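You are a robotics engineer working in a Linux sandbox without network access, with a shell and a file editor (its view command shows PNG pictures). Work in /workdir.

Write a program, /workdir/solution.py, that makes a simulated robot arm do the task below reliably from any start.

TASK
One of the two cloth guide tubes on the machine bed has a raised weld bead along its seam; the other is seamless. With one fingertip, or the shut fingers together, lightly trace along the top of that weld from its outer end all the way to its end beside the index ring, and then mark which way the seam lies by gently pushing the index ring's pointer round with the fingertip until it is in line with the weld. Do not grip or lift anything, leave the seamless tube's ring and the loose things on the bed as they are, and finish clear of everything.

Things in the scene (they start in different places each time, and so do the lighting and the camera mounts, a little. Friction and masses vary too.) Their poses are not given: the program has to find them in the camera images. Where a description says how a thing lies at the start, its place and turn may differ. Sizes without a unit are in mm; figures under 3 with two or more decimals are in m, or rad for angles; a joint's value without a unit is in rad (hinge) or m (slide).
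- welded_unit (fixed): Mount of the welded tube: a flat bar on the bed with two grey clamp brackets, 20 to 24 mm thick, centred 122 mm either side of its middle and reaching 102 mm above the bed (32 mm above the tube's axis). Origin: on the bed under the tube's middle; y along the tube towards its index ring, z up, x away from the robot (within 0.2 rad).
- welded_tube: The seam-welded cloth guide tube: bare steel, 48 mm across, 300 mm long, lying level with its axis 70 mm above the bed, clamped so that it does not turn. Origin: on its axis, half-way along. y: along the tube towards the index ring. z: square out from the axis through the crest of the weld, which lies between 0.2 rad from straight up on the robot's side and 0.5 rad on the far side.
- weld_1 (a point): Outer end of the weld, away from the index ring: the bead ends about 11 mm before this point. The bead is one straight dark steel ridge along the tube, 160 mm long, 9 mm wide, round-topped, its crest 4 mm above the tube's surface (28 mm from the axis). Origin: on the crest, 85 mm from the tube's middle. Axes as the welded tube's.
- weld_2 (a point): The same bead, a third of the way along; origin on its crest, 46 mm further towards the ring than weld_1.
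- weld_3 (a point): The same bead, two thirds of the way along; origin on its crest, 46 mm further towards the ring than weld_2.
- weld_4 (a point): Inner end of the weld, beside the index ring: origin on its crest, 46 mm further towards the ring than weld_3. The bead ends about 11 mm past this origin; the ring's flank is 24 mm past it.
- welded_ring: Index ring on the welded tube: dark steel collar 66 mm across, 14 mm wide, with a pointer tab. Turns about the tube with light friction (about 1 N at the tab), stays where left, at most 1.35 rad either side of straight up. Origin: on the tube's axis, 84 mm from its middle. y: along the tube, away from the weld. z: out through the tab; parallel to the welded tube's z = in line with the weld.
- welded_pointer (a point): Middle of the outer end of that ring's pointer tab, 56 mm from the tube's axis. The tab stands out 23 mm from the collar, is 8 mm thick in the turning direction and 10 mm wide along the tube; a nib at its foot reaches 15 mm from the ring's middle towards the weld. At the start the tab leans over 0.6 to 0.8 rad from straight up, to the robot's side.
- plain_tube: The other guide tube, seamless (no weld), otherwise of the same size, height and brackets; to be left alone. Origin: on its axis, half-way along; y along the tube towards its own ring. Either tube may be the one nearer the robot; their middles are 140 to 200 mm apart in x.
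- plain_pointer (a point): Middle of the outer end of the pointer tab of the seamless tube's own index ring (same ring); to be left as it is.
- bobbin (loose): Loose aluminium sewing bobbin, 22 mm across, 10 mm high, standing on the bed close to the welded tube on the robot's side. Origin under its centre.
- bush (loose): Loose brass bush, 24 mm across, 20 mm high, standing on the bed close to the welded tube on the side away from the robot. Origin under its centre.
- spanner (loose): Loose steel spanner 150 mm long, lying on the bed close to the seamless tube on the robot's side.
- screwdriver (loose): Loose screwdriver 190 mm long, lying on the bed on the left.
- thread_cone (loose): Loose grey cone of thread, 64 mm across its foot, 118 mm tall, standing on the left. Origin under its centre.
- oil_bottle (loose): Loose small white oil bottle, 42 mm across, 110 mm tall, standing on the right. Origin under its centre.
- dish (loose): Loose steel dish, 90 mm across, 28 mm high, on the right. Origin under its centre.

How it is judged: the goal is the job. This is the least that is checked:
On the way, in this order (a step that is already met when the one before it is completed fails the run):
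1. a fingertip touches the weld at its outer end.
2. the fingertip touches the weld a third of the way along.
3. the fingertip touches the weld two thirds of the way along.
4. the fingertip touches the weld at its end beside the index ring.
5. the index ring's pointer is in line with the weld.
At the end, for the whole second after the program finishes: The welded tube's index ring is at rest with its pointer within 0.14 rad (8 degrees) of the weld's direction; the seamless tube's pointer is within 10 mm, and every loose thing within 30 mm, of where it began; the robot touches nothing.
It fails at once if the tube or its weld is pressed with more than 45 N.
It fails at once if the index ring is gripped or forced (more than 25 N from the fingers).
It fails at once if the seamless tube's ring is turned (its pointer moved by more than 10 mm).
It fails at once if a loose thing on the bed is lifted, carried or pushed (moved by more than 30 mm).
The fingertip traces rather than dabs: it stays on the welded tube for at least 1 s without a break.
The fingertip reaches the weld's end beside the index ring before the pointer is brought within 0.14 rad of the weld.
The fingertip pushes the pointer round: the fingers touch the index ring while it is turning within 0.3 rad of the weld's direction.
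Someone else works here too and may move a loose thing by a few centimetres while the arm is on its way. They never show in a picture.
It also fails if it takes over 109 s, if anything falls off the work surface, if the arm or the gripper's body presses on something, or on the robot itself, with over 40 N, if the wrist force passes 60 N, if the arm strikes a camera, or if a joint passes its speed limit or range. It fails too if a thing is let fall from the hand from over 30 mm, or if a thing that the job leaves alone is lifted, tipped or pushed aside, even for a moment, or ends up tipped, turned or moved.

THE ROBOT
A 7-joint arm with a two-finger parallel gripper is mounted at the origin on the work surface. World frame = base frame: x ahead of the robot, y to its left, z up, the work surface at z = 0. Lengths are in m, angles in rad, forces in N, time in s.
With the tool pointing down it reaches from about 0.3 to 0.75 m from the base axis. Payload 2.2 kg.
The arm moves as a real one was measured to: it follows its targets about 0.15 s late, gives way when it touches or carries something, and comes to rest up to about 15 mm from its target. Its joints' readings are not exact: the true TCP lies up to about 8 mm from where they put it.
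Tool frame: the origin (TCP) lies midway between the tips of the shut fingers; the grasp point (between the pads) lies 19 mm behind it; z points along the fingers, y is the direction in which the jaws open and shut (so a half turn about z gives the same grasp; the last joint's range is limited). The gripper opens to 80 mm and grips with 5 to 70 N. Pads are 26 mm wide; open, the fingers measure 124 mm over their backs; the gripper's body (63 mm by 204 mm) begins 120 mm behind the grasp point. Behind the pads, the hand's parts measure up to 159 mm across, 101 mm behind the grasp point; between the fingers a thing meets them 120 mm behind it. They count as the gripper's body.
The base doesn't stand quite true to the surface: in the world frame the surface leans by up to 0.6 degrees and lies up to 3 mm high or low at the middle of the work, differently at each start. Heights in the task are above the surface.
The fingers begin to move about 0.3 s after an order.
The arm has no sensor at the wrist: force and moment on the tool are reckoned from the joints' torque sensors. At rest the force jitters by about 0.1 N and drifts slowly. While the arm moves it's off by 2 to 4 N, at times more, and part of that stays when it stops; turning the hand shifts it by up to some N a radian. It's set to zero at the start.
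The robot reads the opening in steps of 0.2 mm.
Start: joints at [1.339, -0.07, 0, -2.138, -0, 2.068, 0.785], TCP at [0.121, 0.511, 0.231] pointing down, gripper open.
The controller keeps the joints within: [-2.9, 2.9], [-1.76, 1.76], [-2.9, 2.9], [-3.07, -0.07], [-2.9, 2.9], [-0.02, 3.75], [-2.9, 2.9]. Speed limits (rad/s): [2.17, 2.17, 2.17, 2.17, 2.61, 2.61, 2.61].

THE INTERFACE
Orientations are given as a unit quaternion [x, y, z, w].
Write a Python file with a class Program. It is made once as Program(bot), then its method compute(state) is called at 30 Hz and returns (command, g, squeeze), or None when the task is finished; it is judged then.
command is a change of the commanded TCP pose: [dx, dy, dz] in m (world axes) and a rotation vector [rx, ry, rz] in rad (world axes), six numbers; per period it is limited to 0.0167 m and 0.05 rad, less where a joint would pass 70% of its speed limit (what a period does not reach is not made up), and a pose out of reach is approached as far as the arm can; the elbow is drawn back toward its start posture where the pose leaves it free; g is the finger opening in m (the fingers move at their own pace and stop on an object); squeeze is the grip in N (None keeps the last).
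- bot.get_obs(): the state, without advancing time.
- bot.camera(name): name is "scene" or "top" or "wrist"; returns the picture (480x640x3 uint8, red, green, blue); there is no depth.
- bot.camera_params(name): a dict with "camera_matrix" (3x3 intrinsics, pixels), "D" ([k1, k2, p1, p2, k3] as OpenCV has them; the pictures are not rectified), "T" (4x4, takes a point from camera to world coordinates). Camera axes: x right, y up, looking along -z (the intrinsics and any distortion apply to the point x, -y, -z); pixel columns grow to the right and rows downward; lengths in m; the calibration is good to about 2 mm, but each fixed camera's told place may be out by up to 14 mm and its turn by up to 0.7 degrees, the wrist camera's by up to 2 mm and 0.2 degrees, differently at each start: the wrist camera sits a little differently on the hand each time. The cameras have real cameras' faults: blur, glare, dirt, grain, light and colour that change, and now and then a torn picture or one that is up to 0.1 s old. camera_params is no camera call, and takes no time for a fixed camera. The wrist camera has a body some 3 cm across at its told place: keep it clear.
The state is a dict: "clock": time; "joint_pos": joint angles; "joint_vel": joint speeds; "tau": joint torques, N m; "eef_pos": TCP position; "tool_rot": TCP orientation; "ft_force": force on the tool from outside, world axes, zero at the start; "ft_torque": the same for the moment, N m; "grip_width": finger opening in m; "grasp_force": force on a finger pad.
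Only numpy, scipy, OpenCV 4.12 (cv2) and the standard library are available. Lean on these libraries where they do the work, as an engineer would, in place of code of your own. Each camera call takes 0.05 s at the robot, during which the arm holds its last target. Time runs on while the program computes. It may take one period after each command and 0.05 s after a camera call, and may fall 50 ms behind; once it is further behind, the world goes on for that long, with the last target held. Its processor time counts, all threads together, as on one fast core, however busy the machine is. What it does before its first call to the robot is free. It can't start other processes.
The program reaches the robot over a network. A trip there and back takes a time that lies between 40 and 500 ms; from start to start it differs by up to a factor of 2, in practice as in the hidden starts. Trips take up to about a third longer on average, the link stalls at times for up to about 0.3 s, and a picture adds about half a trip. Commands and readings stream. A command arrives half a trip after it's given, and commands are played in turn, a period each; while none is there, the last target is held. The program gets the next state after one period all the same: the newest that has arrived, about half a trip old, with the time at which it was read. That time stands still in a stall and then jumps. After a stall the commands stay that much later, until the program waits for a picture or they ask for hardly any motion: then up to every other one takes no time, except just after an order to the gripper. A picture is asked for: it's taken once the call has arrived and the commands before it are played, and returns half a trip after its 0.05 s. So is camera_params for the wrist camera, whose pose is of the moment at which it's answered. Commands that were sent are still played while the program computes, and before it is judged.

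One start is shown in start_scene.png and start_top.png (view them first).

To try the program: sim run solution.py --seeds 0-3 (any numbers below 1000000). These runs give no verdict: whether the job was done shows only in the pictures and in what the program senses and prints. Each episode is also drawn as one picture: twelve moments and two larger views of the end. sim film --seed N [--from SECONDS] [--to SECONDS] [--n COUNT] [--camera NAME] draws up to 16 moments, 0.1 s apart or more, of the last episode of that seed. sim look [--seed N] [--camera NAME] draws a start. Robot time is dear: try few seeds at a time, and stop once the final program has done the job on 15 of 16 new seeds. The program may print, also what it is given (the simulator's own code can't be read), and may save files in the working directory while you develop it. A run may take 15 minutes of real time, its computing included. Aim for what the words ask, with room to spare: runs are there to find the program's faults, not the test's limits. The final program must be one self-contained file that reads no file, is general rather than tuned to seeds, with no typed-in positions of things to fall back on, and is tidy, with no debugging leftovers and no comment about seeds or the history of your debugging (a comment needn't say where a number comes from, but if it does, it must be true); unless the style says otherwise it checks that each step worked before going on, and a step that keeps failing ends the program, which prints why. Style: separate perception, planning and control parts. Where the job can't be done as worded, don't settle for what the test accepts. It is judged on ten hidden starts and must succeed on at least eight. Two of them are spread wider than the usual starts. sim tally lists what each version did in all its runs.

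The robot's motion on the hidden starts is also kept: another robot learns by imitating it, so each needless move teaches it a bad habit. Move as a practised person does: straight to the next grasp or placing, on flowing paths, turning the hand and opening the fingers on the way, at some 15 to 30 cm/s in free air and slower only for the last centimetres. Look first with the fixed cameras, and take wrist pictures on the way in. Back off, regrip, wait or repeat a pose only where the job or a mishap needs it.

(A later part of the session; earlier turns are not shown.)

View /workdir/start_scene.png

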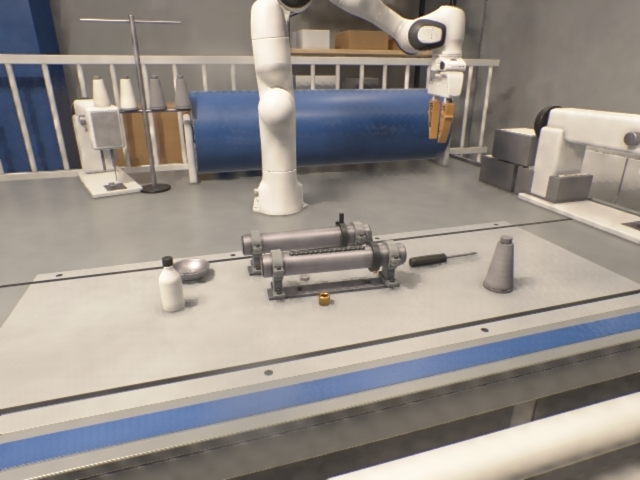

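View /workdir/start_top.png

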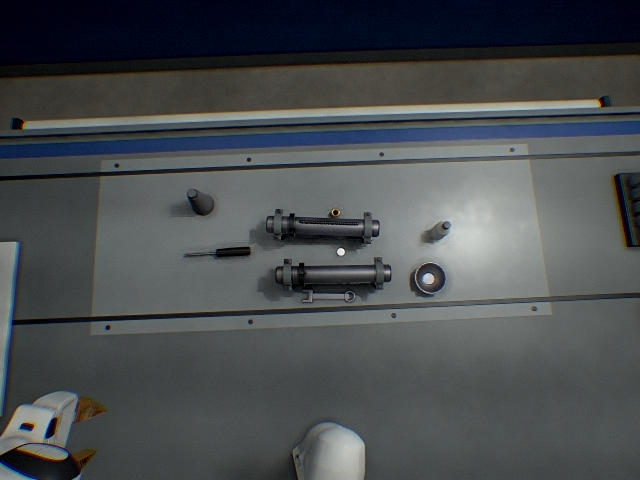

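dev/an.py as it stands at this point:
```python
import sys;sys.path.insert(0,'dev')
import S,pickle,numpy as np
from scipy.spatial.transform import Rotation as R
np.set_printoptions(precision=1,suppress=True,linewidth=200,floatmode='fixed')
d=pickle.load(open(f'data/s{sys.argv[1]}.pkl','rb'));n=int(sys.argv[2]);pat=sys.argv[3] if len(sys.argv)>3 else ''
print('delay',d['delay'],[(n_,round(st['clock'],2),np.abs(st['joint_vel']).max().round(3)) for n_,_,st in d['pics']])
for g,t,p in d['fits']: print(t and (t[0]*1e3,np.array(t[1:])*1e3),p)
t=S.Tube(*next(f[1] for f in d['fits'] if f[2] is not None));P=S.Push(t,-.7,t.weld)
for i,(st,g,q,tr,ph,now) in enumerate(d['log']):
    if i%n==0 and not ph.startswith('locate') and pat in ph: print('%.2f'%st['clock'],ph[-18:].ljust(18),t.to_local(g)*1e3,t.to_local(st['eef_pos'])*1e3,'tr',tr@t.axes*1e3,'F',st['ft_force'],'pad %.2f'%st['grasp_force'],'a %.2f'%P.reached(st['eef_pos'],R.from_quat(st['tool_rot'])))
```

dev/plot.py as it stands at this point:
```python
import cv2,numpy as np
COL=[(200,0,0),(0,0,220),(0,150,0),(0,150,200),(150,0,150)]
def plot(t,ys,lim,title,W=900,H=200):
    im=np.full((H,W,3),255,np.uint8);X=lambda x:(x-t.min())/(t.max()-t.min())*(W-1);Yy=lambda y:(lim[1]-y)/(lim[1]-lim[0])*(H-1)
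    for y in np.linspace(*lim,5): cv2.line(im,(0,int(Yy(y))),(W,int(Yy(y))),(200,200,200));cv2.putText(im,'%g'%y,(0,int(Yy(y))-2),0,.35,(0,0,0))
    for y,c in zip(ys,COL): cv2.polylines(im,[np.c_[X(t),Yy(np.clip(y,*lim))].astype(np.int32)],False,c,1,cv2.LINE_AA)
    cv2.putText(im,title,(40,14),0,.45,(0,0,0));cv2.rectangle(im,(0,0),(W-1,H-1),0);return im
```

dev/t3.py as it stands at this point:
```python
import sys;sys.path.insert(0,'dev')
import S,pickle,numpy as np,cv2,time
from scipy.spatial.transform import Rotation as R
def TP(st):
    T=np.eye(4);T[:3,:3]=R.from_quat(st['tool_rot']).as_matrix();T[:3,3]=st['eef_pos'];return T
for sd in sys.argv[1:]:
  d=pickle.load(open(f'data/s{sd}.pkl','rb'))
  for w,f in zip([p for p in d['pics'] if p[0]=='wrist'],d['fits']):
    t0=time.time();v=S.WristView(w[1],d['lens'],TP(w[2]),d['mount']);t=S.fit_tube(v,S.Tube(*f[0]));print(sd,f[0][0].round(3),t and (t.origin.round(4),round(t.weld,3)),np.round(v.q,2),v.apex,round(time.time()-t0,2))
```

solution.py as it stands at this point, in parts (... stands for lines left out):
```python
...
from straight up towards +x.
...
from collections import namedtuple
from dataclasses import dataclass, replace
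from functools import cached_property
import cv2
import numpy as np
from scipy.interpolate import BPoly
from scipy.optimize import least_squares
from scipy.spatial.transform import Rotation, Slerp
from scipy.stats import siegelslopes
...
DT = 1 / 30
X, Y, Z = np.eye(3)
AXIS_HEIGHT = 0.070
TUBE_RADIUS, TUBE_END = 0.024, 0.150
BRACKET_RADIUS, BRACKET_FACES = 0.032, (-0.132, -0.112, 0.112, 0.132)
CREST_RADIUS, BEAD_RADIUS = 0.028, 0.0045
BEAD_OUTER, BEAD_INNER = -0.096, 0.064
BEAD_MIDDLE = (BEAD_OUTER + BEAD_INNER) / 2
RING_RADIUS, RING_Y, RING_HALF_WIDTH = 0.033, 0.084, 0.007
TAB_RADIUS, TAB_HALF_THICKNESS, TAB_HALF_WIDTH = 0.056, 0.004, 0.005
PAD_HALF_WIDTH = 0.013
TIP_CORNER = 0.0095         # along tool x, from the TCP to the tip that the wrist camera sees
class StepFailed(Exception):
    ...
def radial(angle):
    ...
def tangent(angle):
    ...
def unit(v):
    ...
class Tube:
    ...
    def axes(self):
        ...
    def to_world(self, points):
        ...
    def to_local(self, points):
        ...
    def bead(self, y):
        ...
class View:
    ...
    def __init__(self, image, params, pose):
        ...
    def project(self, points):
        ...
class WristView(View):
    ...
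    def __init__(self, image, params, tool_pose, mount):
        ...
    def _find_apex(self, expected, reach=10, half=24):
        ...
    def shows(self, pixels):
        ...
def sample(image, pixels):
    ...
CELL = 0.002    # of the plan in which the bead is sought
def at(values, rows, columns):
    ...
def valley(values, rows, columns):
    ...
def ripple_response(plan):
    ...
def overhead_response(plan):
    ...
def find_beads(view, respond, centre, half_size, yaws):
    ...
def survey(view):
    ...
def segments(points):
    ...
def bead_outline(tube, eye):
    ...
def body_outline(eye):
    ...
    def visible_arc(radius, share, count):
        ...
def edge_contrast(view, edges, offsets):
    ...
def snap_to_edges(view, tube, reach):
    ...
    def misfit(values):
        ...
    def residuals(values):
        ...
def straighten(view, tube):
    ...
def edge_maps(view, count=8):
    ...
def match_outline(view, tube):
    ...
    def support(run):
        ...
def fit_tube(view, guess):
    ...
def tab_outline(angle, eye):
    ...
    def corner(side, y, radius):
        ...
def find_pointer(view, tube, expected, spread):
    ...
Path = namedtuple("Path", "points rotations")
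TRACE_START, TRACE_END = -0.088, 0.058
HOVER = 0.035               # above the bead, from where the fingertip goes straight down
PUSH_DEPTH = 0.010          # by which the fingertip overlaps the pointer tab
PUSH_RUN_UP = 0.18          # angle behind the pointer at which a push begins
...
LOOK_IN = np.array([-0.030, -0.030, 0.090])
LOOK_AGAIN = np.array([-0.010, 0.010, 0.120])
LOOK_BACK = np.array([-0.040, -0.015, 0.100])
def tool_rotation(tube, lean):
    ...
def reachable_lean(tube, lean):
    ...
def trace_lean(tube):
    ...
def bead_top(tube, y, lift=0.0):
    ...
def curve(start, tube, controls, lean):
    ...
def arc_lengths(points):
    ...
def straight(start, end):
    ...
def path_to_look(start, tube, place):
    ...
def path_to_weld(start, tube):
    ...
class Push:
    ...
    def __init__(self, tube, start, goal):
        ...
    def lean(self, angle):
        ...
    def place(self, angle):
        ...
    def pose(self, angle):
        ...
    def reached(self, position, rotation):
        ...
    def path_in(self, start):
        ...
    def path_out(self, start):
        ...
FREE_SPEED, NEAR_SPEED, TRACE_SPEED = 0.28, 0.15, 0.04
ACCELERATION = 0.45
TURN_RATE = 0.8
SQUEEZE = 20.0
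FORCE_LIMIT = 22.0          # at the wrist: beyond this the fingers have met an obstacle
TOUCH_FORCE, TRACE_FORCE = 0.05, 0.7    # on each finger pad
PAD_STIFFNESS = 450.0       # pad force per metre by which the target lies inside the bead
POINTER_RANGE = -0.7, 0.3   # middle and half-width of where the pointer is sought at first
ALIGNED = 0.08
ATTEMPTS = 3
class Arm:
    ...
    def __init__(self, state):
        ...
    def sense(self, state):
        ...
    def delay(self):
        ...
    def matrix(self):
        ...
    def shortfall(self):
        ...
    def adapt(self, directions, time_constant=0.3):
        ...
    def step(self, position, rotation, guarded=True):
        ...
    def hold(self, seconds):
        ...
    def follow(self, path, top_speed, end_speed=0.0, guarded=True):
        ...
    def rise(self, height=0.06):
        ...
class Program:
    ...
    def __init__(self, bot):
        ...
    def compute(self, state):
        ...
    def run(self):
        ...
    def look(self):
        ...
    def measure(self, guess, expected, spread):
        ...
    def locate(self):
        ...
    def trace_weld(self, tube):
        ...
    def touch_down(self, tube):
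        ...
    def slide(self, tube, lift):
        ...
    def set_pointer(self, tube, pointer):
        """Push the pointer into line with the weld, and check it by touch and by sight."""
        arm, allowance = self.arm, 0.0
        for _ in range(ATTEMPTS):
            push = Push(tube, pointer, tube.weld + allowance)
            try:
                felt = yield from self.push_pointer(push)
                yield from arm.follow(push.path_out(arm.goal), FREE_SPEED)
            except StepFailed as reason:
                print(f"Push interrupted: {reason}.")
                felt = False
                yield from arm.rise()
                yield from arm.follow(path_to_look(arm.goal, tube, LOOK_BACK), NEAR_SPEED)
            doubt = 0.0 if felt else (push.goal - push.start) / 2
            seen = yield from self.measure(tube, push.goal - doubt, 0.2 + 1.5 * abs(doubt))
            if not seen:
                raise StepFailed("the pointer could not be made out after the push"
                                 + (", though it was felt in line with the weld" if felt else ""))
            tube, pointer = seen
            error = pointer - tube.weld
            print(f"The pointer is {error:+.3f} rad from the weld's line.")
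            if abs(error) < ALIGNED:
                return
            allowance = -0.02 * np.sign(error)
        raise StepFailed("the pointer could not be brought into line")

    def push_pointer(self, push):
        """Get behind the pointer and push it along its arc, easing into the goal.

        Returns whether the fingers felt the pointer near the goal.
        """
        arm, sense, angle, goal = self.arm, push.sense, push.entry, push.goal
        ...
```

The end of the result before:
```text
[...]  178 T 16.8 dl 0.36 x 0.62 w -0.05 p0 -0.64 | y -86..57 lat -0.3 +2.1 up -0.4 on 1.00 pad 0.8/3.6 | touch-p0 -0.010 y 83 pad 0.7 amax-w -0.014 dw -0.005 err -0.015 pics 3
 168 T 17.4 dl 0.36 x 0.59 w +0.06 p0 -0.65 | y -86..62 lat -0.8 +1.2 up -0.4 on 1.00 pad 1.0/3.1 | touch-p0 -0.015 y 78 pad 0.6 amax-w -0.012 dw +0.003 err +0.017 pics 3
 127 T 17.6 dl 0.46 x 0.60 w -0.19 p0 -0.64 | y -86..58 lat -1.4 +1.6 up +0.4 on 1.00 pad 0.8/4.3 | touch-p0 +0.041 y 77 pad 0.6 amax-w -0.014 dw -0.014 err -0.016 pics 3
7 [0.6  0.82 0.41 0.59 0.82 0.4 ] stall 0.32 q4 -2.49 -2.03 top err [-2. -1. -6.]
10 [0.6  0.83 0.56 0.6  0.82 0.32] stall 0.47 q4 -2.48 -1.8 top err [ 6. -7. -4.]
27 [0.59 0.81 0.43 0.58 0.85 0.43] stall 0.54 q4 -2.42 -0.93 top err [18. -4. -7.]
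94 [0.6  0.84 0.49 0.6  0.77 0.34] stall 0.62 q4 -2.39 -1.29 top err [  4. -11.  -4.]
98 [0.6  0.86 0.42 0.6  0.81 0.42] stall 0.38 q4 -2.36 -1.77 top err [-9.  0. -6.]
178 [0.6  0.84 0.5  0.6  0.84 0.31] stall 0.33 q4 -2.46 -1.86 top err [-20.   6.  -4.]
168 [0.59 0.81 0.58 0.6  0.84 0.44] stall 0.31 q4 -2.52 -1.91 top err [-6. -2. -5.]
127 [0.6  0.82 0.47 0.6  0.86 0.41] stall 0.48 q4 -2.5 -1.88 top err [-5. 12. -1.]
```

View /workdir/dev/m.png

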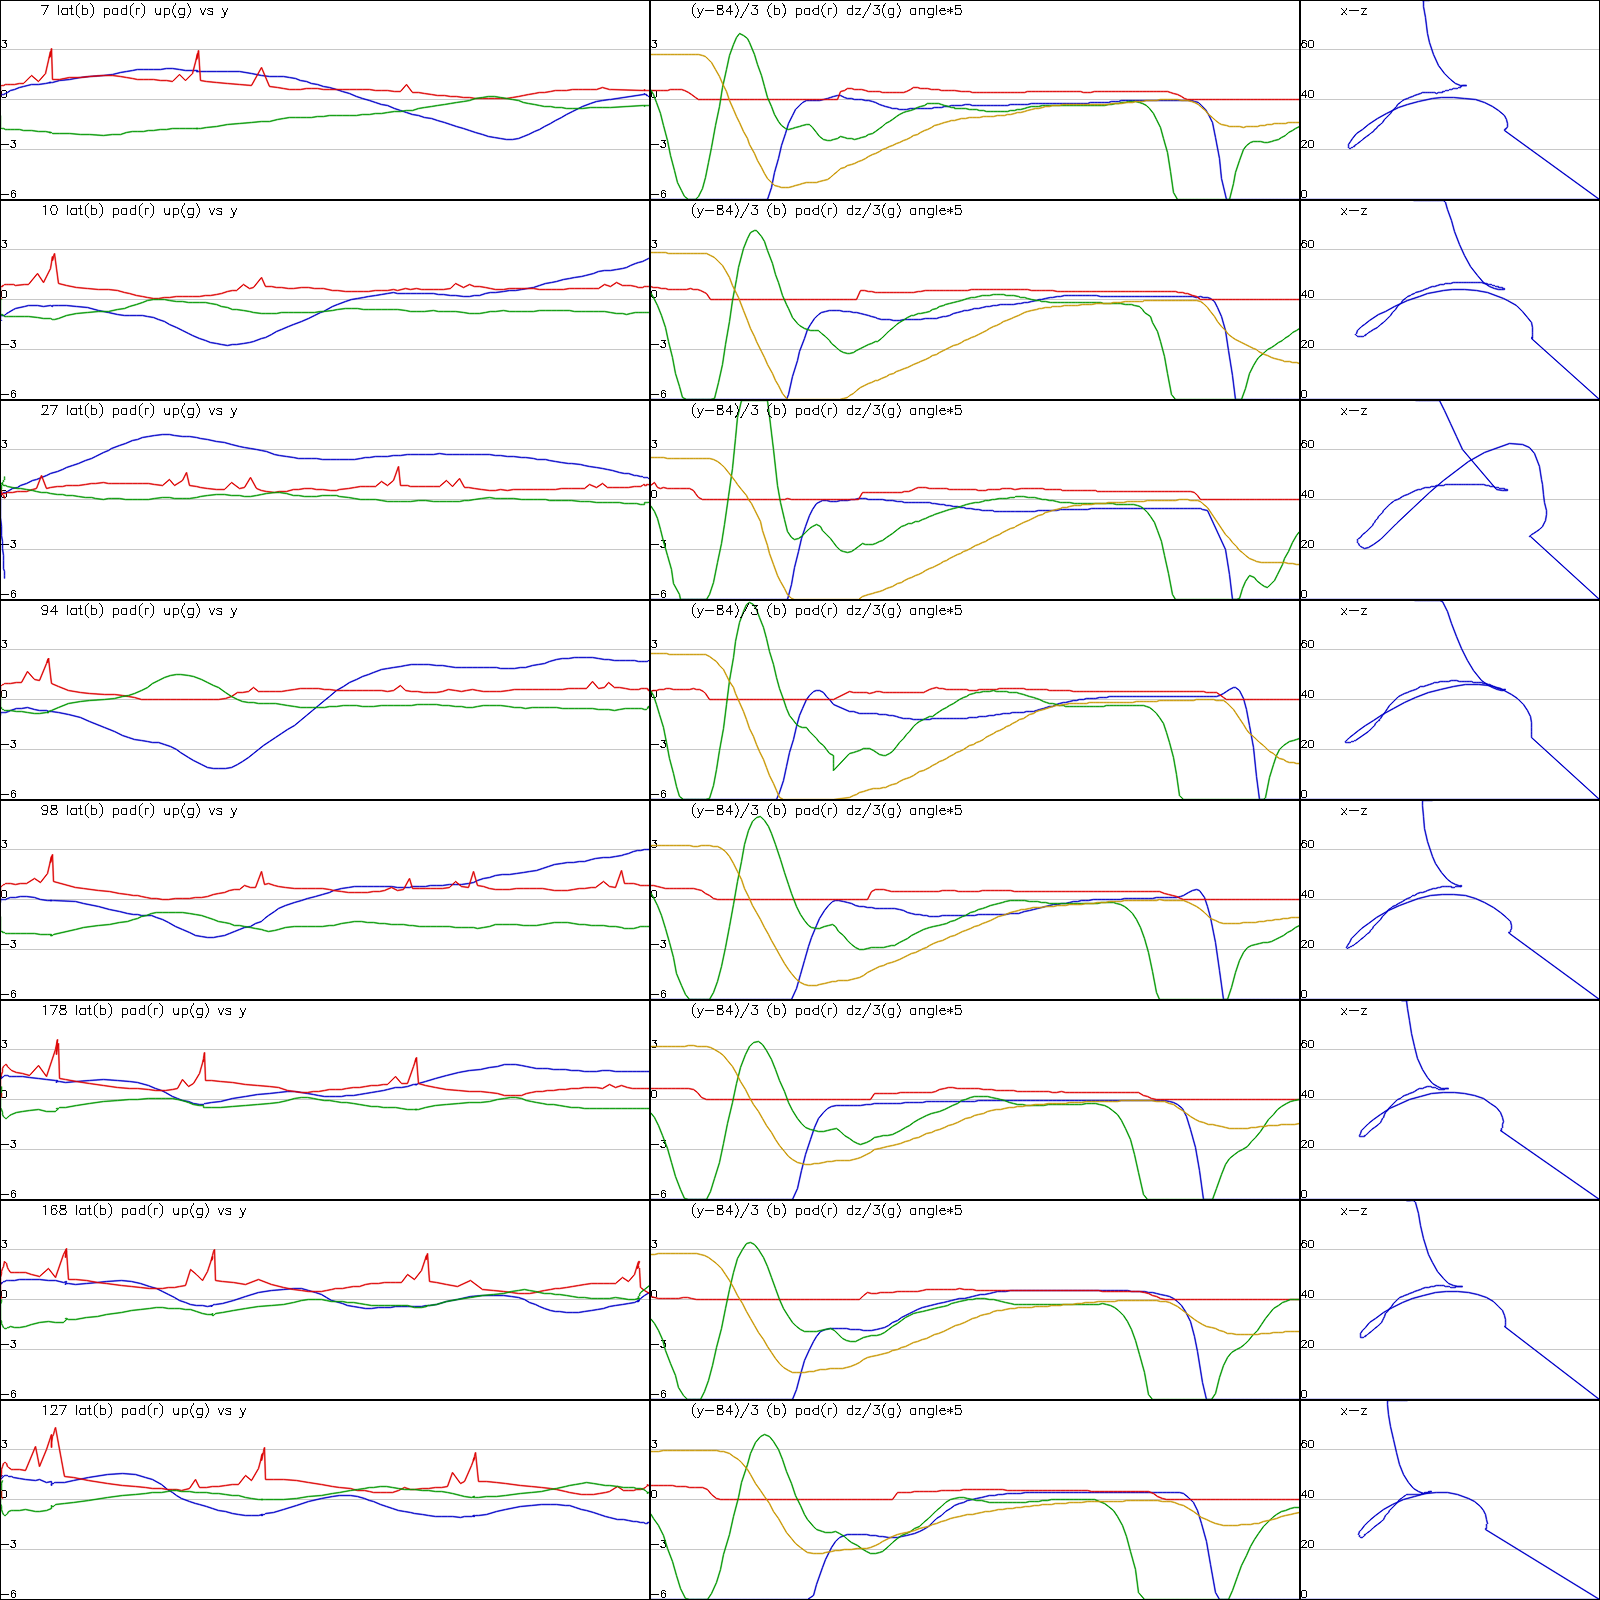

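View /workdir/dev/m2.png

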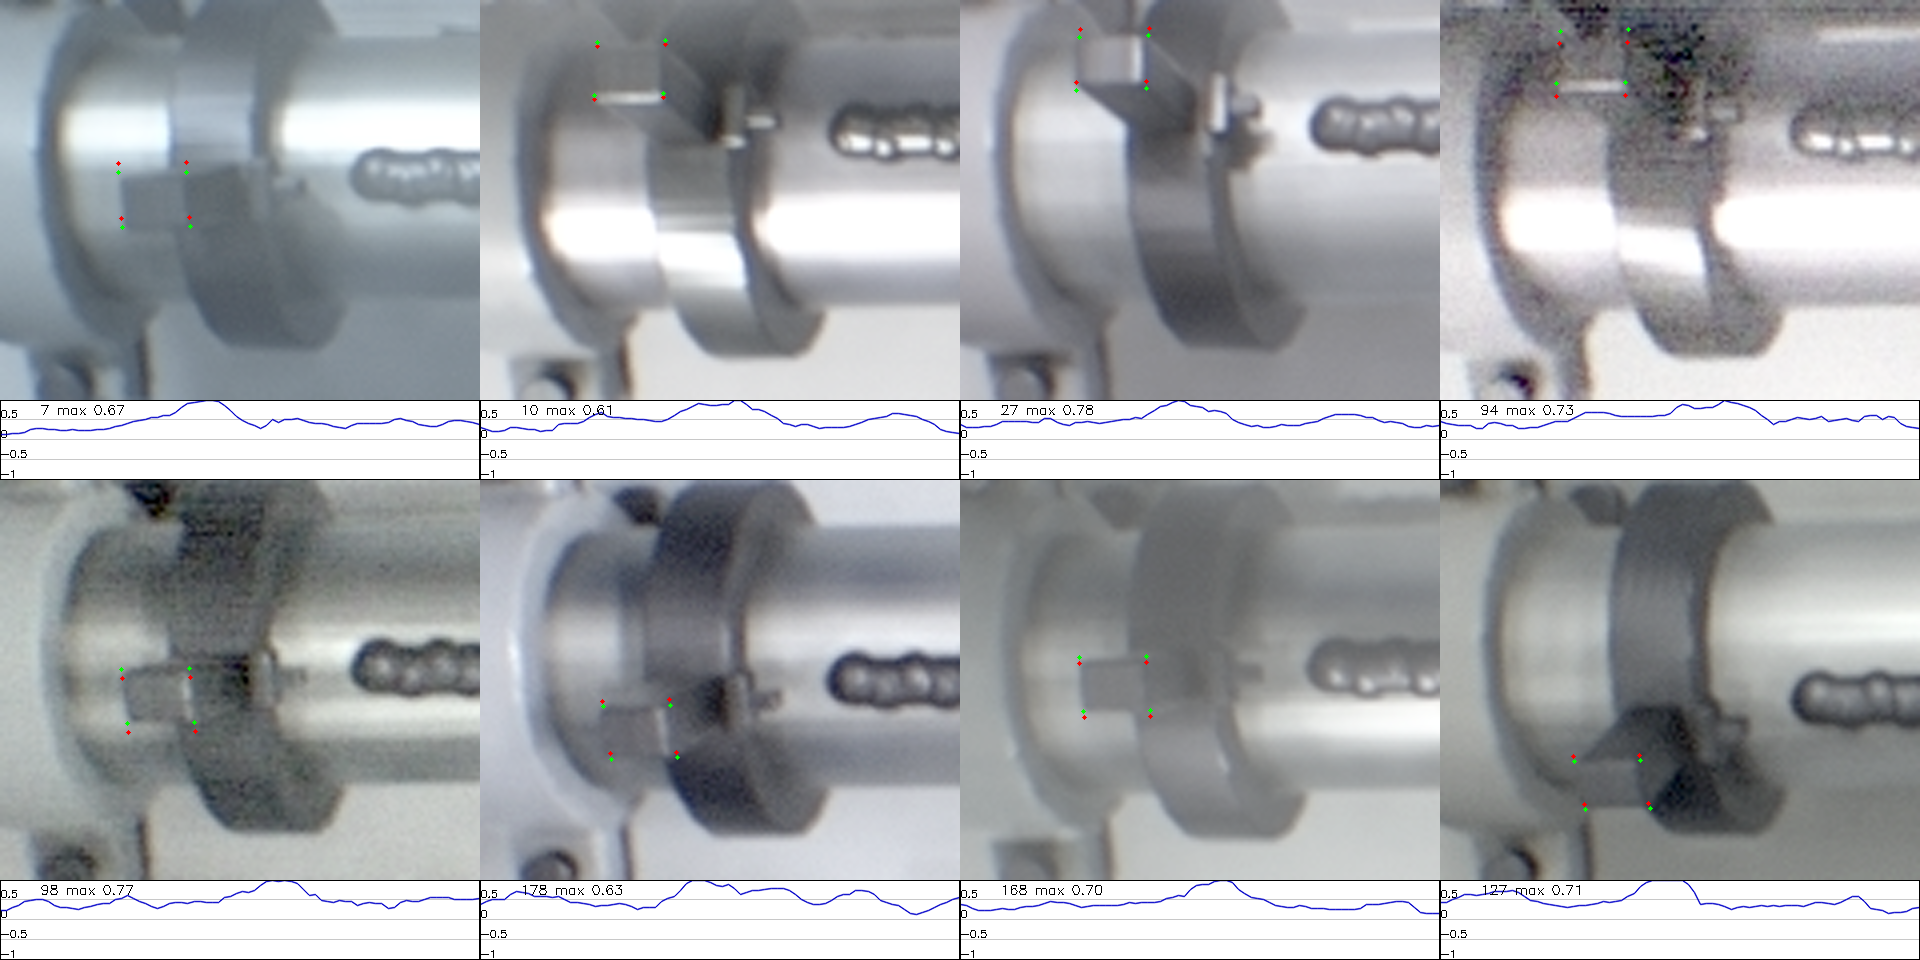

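```bash
cd /workdir; python3 dev/an.py 27 3 set_pointer | sed -n 4,30p; python3 dev/an.py 127 3 set_pointer | sed -n 12,30p; python3 dev/an.py 27 4 touch_down | sed -n 4,30p
cat > dev/sl2.py <<'E'
import sys;sys.path.insert(0,'dev')
import S,pickle,numpy as np,cv2
from plot import plot
ims=[np.full((500,900,3),255,np.uint8) for _ in range(2)];rg=np.random.default_rng(0)
for sd in sys.argv[1:]:
    d=pickle.load(open(f'data/s{sd}.pkl','rb'));t=S.Tube(*next(f for f in d['fits'] if f[2] is not None)[1]);L=d['log']
    c=np.array([l[0]['clock'] for l in L]);now=np.array([l[5] for l in L])-1/30;C=np.array([l[1]+l[3] for l in L]);P=np.array([l[0]['eef_pos'] for l in L])
    le=S.trace_lean(t);F=np.array([S.tangent(le),S.Y,S.radial(le)])@t.axes.T
    sh=(np.array([np.interp(c-d['delay'],now,x) for x in C.T]).T-P)@F.T*1e3;m=np.array([l[4].endswith('slide') for l in L]);i0=m.argmax();pad=np.array([l[0]['grasp_force'] for l in L])
    rad=S.unit(P[:,:2])@t.axes[:2,1];sh=sh-sh[i0];col=rg.integers(0,220,3).tolist()
    pp=np.array([l[4].endswith('push_pointer') for l in L]).argmax()+int(d['delay']*30)+5
    print(sd,'xy',t.origin[:2].round(2),'yaw %.2f w %.2f slope_end %.2f'%(t.yaw,t.weld,rad[m][-1]),'entry y %.1f'%(t.to_local(P[pp])[1]*1e3),'trim y %.1f'%(L[pp-8][3]@F[1]*1e3))
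    for im,y in zip(ims,(sh[:,0],sh[:,2])):
        pts=np.c_[400+rad[m]*800,250-y[m]*25].astype(np.int32);cv2.polylines(im,[pts],False,col,1,cv2.LINE_AA);cv2.putText(im,sd,tuple(pts[-1]),0,.4,col)
        for p in pts[pad[m]<.15]: cv2.circle(im,tuple(p),3,(0,0,255))
for im in ims:
    for y in range(0,500,50): cv2.line(im,(0,y),(900,y),(0,0,0) if y==250 else (220,220,220))
    for x in range(0,900,80): cv2.line(im,(x,0),(x,500),(0,0,0) if x==400 else (220,220,220))
cv2.imwrite('dev/m.png',np.hstack(ims))
E
python3 dev/sl2.py 0 1 2 3 4 5 6 7 8 9 10 11 27 94 98 178 168 127
```

View /workdir/dev/m.png

```text
12.87 ush_pointer/follow [10.3 62.2 28.7] [12.4 56.9 25.2] tr [ 4.1 -4.3  0.2] F [-5.0 -2.5  1.0] pad 0.75 a 0.96
12.97 ush_pointer/follow [ 7.9 59.6 35.3] [12.3 57.8 25.2] tr [ 4.1 -4.3  0.2] F [-4.2 -2.0  1.3] pad 0.69 a 0.95
13.07 ush_pointer/follow [-0.1 55.8 42.4] [12.3 58.2 25.2] tr [ 4.1 -4.3  0.2] F [-4.4 -2.1  1.5] pad 0.68 a 0.95
13.18 ush_pointer/follow [-11.2  53.1  46.0] [12.3 58.3 25.2] tr [ 4.1 -4.3  0.2] F [-4.2 -2.4  1.1] pad 0.67 a 0.95
13.26 ush_pointer/follow [-23.0  51.8  46.7] [12.9 58.3 25.8] tr [ 4.1 -4.3  0.2] F [-4.4 -1.0 -0.2] pad 0.14 a 0.95
13.37 ush_pointer/follow [-34.9  52.0  45.2] [16.2 58.5 28.0] tr [ 4.1 -4.3  0.2] F [-4.1 -1.8 -0.9] pad 0.00 a 0.95
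13.47 ush_pointer/follow [-46.1  54.5  41.7] [19.0 57.9 33.8] tr [ 4.1 -4.3  0.2] F [-3.3 -0.4  0.5] pad 0.00 a 0.87
13.57 ush_pointer/follow [-55.2  60.0  36.5] [17.6 55.6 42.1] tr [ 4.1 -4.3  0.2] F [-3.6 -1.2 -1.5] pad 0.00 a 0.72
13.67 ush_pointer/follow [-59.6  67.9  31.7] [16.1 53.8 53.4] tr [ 4.1 -4.3  0.2] F [-2.2 -1.3  0.5] pad 0.00 a 0.57
13.76 ush_pointer/follow [-60.4  75.2  28.9] [ 9.2 53.0 62.3] tr [ 4.1 -4.3  0.2] F [-2.0  0.0  2.8] pad 0.00 a 0.40
13.87 ush_pointer/follow [-60.1  80.6  27.9] [-12.3  52.4  55.3] tr [ 4.1 -4.3  0.2] F [-1.9 -2.9  2.6] pad 0.00 a 0.08
13.97 ush_pointer/follow [-59.7  83.7  27.7] [-34.5  55.2  36.7] tr [ 4.1 -4.3  0.2] F [-4.6 -1.4 -0.1] pad 0.00 a -0.33
14.07 inter/push_pointer [-58.7  84.0  27.7] [-47.9  62.5  24.0] tr [ 4.1 -4.3  0.2] F [-3.6 -1.5 -1.6] pad 0.00 a -0.62
14.17 inter/push_pointer [-56.8  84.0  27.7] [-54.1  71.7  20.5] tr [ 4.1 -4.3  0.2] F [-4.8 -1.4 -0.3] pad 0.00 a -0.79
14.27 inter/push_pointer [-54.4  84.0  27.7] [-56.3  79.1  21.6] tr [ 4.1 -4.3  0.2] F [-4.0 -0.2 -0.6] pad 0.00 a -0.85
14.38 inter/push_pointer [-51.6  84.0  27.7] [-56.9  83.2  23.2] tr [ 4.1 -4.3  0.2] F [-1.9 -0.7  0.1] pad 0.00 a -0.87
14.47 inter/push_pointer [-49.3  84.0  30.0] [-57.1  83.7  23.6] tr [ 4.1 -4.3  0.2] F [-1.9 -1.5 -0.8] pad 0.00 a -0.87
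14.57 inter/push_pointer [-46.9  84.0  32.3] [-57.0  83.7  23.7] tr [ 3.3 -4.2  1.0] F [-1.6 -1.4 -0.9] pad 0.00 a -0.87
14.67 inter/push_pointer [-44.3  84.0  34.4] [-55.7  83.9  24.9] tr [ 3.0 -4.2  1.2] F [-2.2 -0.8 -0.7] pad 0.00 a -0.83
14.77 inter/push_pointer [-41.6  84.0  36.5] [-52.4  84.1  27.9] tr [ 3.1 -4.3  1.1] F [-3.1  0.8 -0.1] pad 0.00 a -0.75
14.87 inter/push_pointer [-38.9  84.0  38.3] [-50.5  84.1  30.2] tr [ 3.5 -4.3  0.6] F [-4.4  0.5 -1.8] pad 0.40 a -0.70
14.97 inter/push_pointer [-36.0  84.0  40.0] [-49.0  84.0  32.3] tr [ 3.9 -4.3  0.2] F [-4.0 -0.4 -2.4] pad 0.42 a -0.66
15.07 inter/push_pointer [-33.0  84.0  41.4] [-46.9  83.8  35.0] tr [ 4.0 -4.3 -0.1] F [-5.1 -0.5 -1.0] pad 0.43 a -0.60
15.18 inter/push_pointer [-30.0  84.0  42.7] [-44.3  83.6  37.8] tr [ 4.2 -4.1 -0.3] F [-5.5 -0.8 -0.3] pad 0.44 a -0.54
15.27 inter/push_pointer [-26.9  84.0  43.8] [-41.9  83.5  39.5] tr [ 4.3 -4.0 -0.5] F [-5.5 -0.1 -0.3] pad 0.53 a -0.49
15.38 inter/push_pointer [-23.7  84.0  44.7] [-38.8  83.5  41.1] tr [ 4.4 -4.0 -0.8] F [-6.3 -1.1 -0.4] pad 0.74 a -0.42
15.47 inter/push_pointer [-20.5  84.0  45.5] [-36.0  83.3  42.6] tr [ 4.6 -3.9 -1.2] F [-5.7 -1.0 -1.4] pad 0.66 a -0.37
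13.53 ush_pointer/follow [-57.4  77.8  31.3] [-20.8  48.3  42.7] tr [ 4.5 -4.8 -0.1] F [ 5.0 -1.4  1.1] pad 0.00 a -0.07
13.62 ush_pointer/follow [-57.0  82.2  30.8] [-34.2  47.0  41.3] tr [ 4.5 -4.8 -0.1] F [ 4.4 -1.9 -0.4] pad 0.00 a -0.33
13.72 ush_pointer/follow [-56.7  84.0  30.8] [-46.5  50.4  35.9] tr [ 4.5 -4.8 -0.1] F [ 2.7 -3.4 -0.3] pad 0.00 a -0.58
13.82 inter/push_pointer [-55.2  84.0  30.8] [-54.2  57.5  29.7] tr [ 4.5 -4.8 -0.1] F [ 3.3 -1.0 -1.5] pad 0.00 a -0.77
13.93 inter/push_pointer [-53.2  84.0  30.8] [-56.3  66.6  25.9] tr [ 4.5 -4.8 -0.1] F [ 1.6 -0.7 -2.9] pad 0.00 a -0.84
14.02 inter/push_pointer [-50.6  84.0  30.8] [-55.6  73.2  24.8] tr [ 4.5 -4.8 -0.1] F [ 1.6  0.7 -1.1] pad 0.00 a -0.83
14.12 inter/push_pointer [-47.9  84.0  31.3] [-54.4  77.2  25.1] tr [ 4.5 -4.8 -0.1] F [ 2.5 -0.1 -0.5] pad 0.00 a -0.80
14.22 inter/push_pointer [-45.4  84.0  33.6] [-53.9  77.6  25.7] tr [ 4.5 -4.8 -0.1] F [ 3.3 -1.1 -0.5] pad 0.00 a -0.78
14.32 inter/push_pointer [-42.8  84.0  35.6] [-53.5  77.6  26.2] tr [ 3.5 -2.9  0.9] F [ 2.6 -1.2 -1.1] pad 0.00 a -0.77
14.43 inter/push_pointer [-40.0  84.0  37.5] [-51.3  77.4  28.0] tr [ 3.1 -1.5  1.3] F [ 2.5 -0.7 -1.1] pad 0.00 a -0.72
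14.53 inter/push_pointer [-37.9  84.0  38.9] [-47.5  77.1  31.1] tr [ 3.1 -0.5  1.3] F [ 1.2 -1.9 -0.1] pad 0.00 a -0.63
14.62 inter/push_pointer [-36.7  84.0  39.6] [-45.6  77.4  33.4] tr [3.4 0.3 0.8] F [ 1.3 -2.0 -1.5] pad 0.41 a -0.58
14.72 inter/push_pointer [-35.4  84.0  40.2] [-43.9  78.2  35.4] tr [3.7 0.6 0.4] F [ 1.0 -1.9 -0.6] pad 0.48 a -0.54
14.82 inter/push_pointer [-34.4  84.0  40.8] [-41.7  79.8  38.1] tr [3.8 0.9 0.1] F [ 1.9 -1.9 -0.7] pad 0.50 a -0.49
14.93 inter/push_pointer [-33.6  84.0  41.2] [-39.3  81.8  40.6] tr [ 3.9  0.9 -0.1] F [ 2.2 -1.5 -1.3] pad 0.52 a -0.43
15.03 inter/push_pointer [-32.8  84.0  41.5] [-37.2  83.2  41.8] tr [ 4.0  0.8 -0.3] F [ 1.9 -1.7 -0.7] pad 0.57 a -0.39
15.12 inter/push_pointer [-32.0  84.0  41.9] [-35.7  84.0  41.9] tr [ 4.1  0.7 -0.5] F [ 1.6 -1.3 -0.6] pad 0.61 a -0.36
15.22 inter/push_pointer [-31.2  84.0  42.2] [-34.4  84.5  41.9] tr [ 4.1  0.5 -0.6] F [ 2.3 -1.0 -0.8] pad 0.60 a -0.34
15.32 inter/push_pointer [-30.6  84.0  42.5] [-33.2  84.9  41.9] tr [ 4.2  0.4 -0.6] F [ 2.3 -0.7 -0.8] pad 0.58 a -0.31
5.53 /touch_down/follow [ -8.6 -39.1  83.2] [-11.2 -34.8  82.8] tr [-0.1 -2.1  1.1] F [-3.5 -0.8  1.4] pad 0.00 a 0.07
5.67 /touch_down/follow [ -1.6 -50.0  83.7] [-11.2 -34.6  82.9] tr [-0.1 -2.1  1.1] F [-3.5 -0.6  1.6] pad 0.00 a 0.07
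5.80 /touch_down/follow [  8.7 -66.6  83.1] [-11.2 -34.6  82.9] tr [-0.1 -2.1  1.1] F [-3.6 -0.5  1.7] pad 0.00 a 0.07
5.93 /touch_down/follow [ 17.2 -81.4  78.6] [-11.4 -35.3  83.9] tr [-0.1 -2.1  1.1] F [-3.0  0.6  1.2] pad 0.00 a 0.07
6.08 /touch_down/follow [ 19.0 -87.7  67.3] [ -9.1 -42.9  87.1] tr [-0.1 -2.1  1.1] F [-4.2 -0.0  0.6] pad 0.00 a 0.09
6.21 ce_weld/touch_down [ 17.4 -88.0  57.9] [ -2.2 -57.9  89.7] tr [-0.1 -2.1  1.1] F [-3.5 -0.9  0.7] pad 0.00 a 0.16
6.34 ce_weld/touch_down [ 15.9 -88.0  50.1] [  6.9 -75.7  87.1] tr [-0.1 -2.1  1.1] F [-3.0 -0.5  0.7] pad 0.00 a 0.27
6.47 ce_weld/touch_down [ 14.4 -88.0  42.4] [ 12.9 -85.6  74.5] tr [-0.1 -2.1  1.1] F [-4.0 -2.2  1.5] pad 0.00 a 0.39
6.60 ce_weld/touch_down [ 13.3 -88.0  36.8] [ 14.4 -86.0  58.5] tr [-0.1 -2.1  1.1] F [-3.7 -0.9 -0.7] pad 0.00 a 0.51
6.74 ce_weld/touch_down [ 12.6 -88.0  33.1] [ 15.9 -86.1  47.4] tr [-0.1 -3.0  1.0] F [-4.4 -1.2 -0.7] pad 0.00 a 0.64
6.88 ce_weld/touch_down [ 12.1 -88.0  30.6] [ 14.9 -86.9  44.1] tr [-0.2 -3.2  1.1] F [-4.2 -0.7 -0.2] pad 0.00 a 0.66
7.01 ce_weld/touch_down [ 11.8 -88.0  28.9] [ 12.5 -87.3  41.0] tr [ 0.3 -3.1  1.0] F [-4.6 -0.5  0.5] pad 0.00 a 0.67
7.13 ce_weld/touch_down [ 11.6 -88.0  27.8] [  9.2 -87.5  36.9] tr [ 1.9 -3.0  0.7] F [-3.6 -0.2  0.9] pad 0.00 a 0.67
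7.28 ce_weld/touch_down [ 11.5 -88.0  27.0] [  6.8 -88.1  33.7] tr [ 3.6 -3.1  0.3] F [-4.5 -0.1  0.4] pad 0.00 a 0.67
7.40 ce_weld/touch_down [ 11.3 -88.0  26.3] [  6.5 -88.0  31.9] tr [ 4.6 -3.1  0.1] F [-4.1 -0.4  1.3] pad 0.00 a 0.70
7.54 ce_weld/touch_down [ 11.2 -88.0  25.5] [  6.6 -87.3  31.2] tr [ 5.4 -3.3 -0.0] F [-4.4  0.0  1.1] pad 0.00 a 0.71
7.67 ce_weld/touch_down [ 11.0 -88.0  24.8] [  6.6 -86.7  30.5] tr [ 6.5 -3.7 -0.2] F [-3.8  0.1  0.8] pad 0.00 a 0.72
7.80 ce_weld/touch_down [ 10.9 -88.0  24.1] [  6.6 -86.6  29.3] tr [ 7.8 -4.1 -0.5] F [-4.4 -0.1  0.8] pad 0.00 a 0.75
7.93 ce_weld/touch_down [ 10.7 -88.0  23.3] [  6.7 -86.6  28.1] tr [ 8.7 -4.3 -0.6] F [-4.0 -1.1  1.2] pad 0.00 a 0.78
0 xy [ 0.47 -0.02] yaw -0.22 w 0.41 slope_end 0.29 entry y 85.1 trim y 0.5
1 xy [0.71 0.06] yaw 0.15 w -0.21 slope_end 0.01 entry y 82.0 trim y -4.7
2 xy [ 0.58 -0.04] yaw -0.19 w 0.23 slope_end 0.20 entry y 84.5 trim y -1.1
3 xy [0.59 0.07] yaw 0.01 w -0.14 slope_end 0.20 entry y 83.9 trim y -1.1
4 xy [0.45 0.05] yaw -0.20 w 0.15 slope_end 0.40 entry y 83.1 trim y 1.5
5 xy [0.57 0.03] yaw -0.11 w 0.47 slope_end 0.25 entry y 82.6 trim y -2.9
6 xy [0.46 0.07] yaw -0.08 w -0.12 slope_end 0.34 entry y 83.4 trim y 1.3
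7 xy [ 0.58 -0.  ] yaw -0.13 w 0.09 slope_end 0.21 entry y 84.2 trim y -1.0
8 xy [ 0.61 -0.02] yaw 0.09 w 0.11 slope_end -0.04 entry y 81.1 trim y -4.6
9 xy [0.61 0.03] yaw 0.09 w 0.08 slope_end 0.05 entry y 82.4 trim y -3.8
10 xy [0.55 0.04] yaw -0.16 w 0.43 slope_end 0.32 entry y 81.9 trim y -3.1
11 xy [0.48 0.1 ] yaw -0.22 w 0.21 slope_end 0.49 entry y 82.7 trim y 2.7
27 xy [ 0.7  -0.08] yaw -0.10 w 0.45 slope_end 0.07 entry y 83.8 trim y -4.3
94 xy [0.65 0.04] yaw -0.21 w 0.43 slope_end 0.34 entry y 83.1 trim y -2.0
98 xy [0.64 0.08] yaw -0.11 w 0.04 slope_end 0.31 entry y 83.2 trim y -2.2
178 xy [0.62 0.  ] yaw 0.08 w -0.05 slope_end 0.01 entry y 83.0 trim y -3.7
168 xy [ 0.59 -0.05] yaw 0.10 w 0.06 slope_end -0.09 entry y 78.6 trim y -4.4
127 xy [ 0.6  -0.05] yaw 0.14 w -0.19 slope_end -0.14 entry y 77.5 trim y -4.8
```

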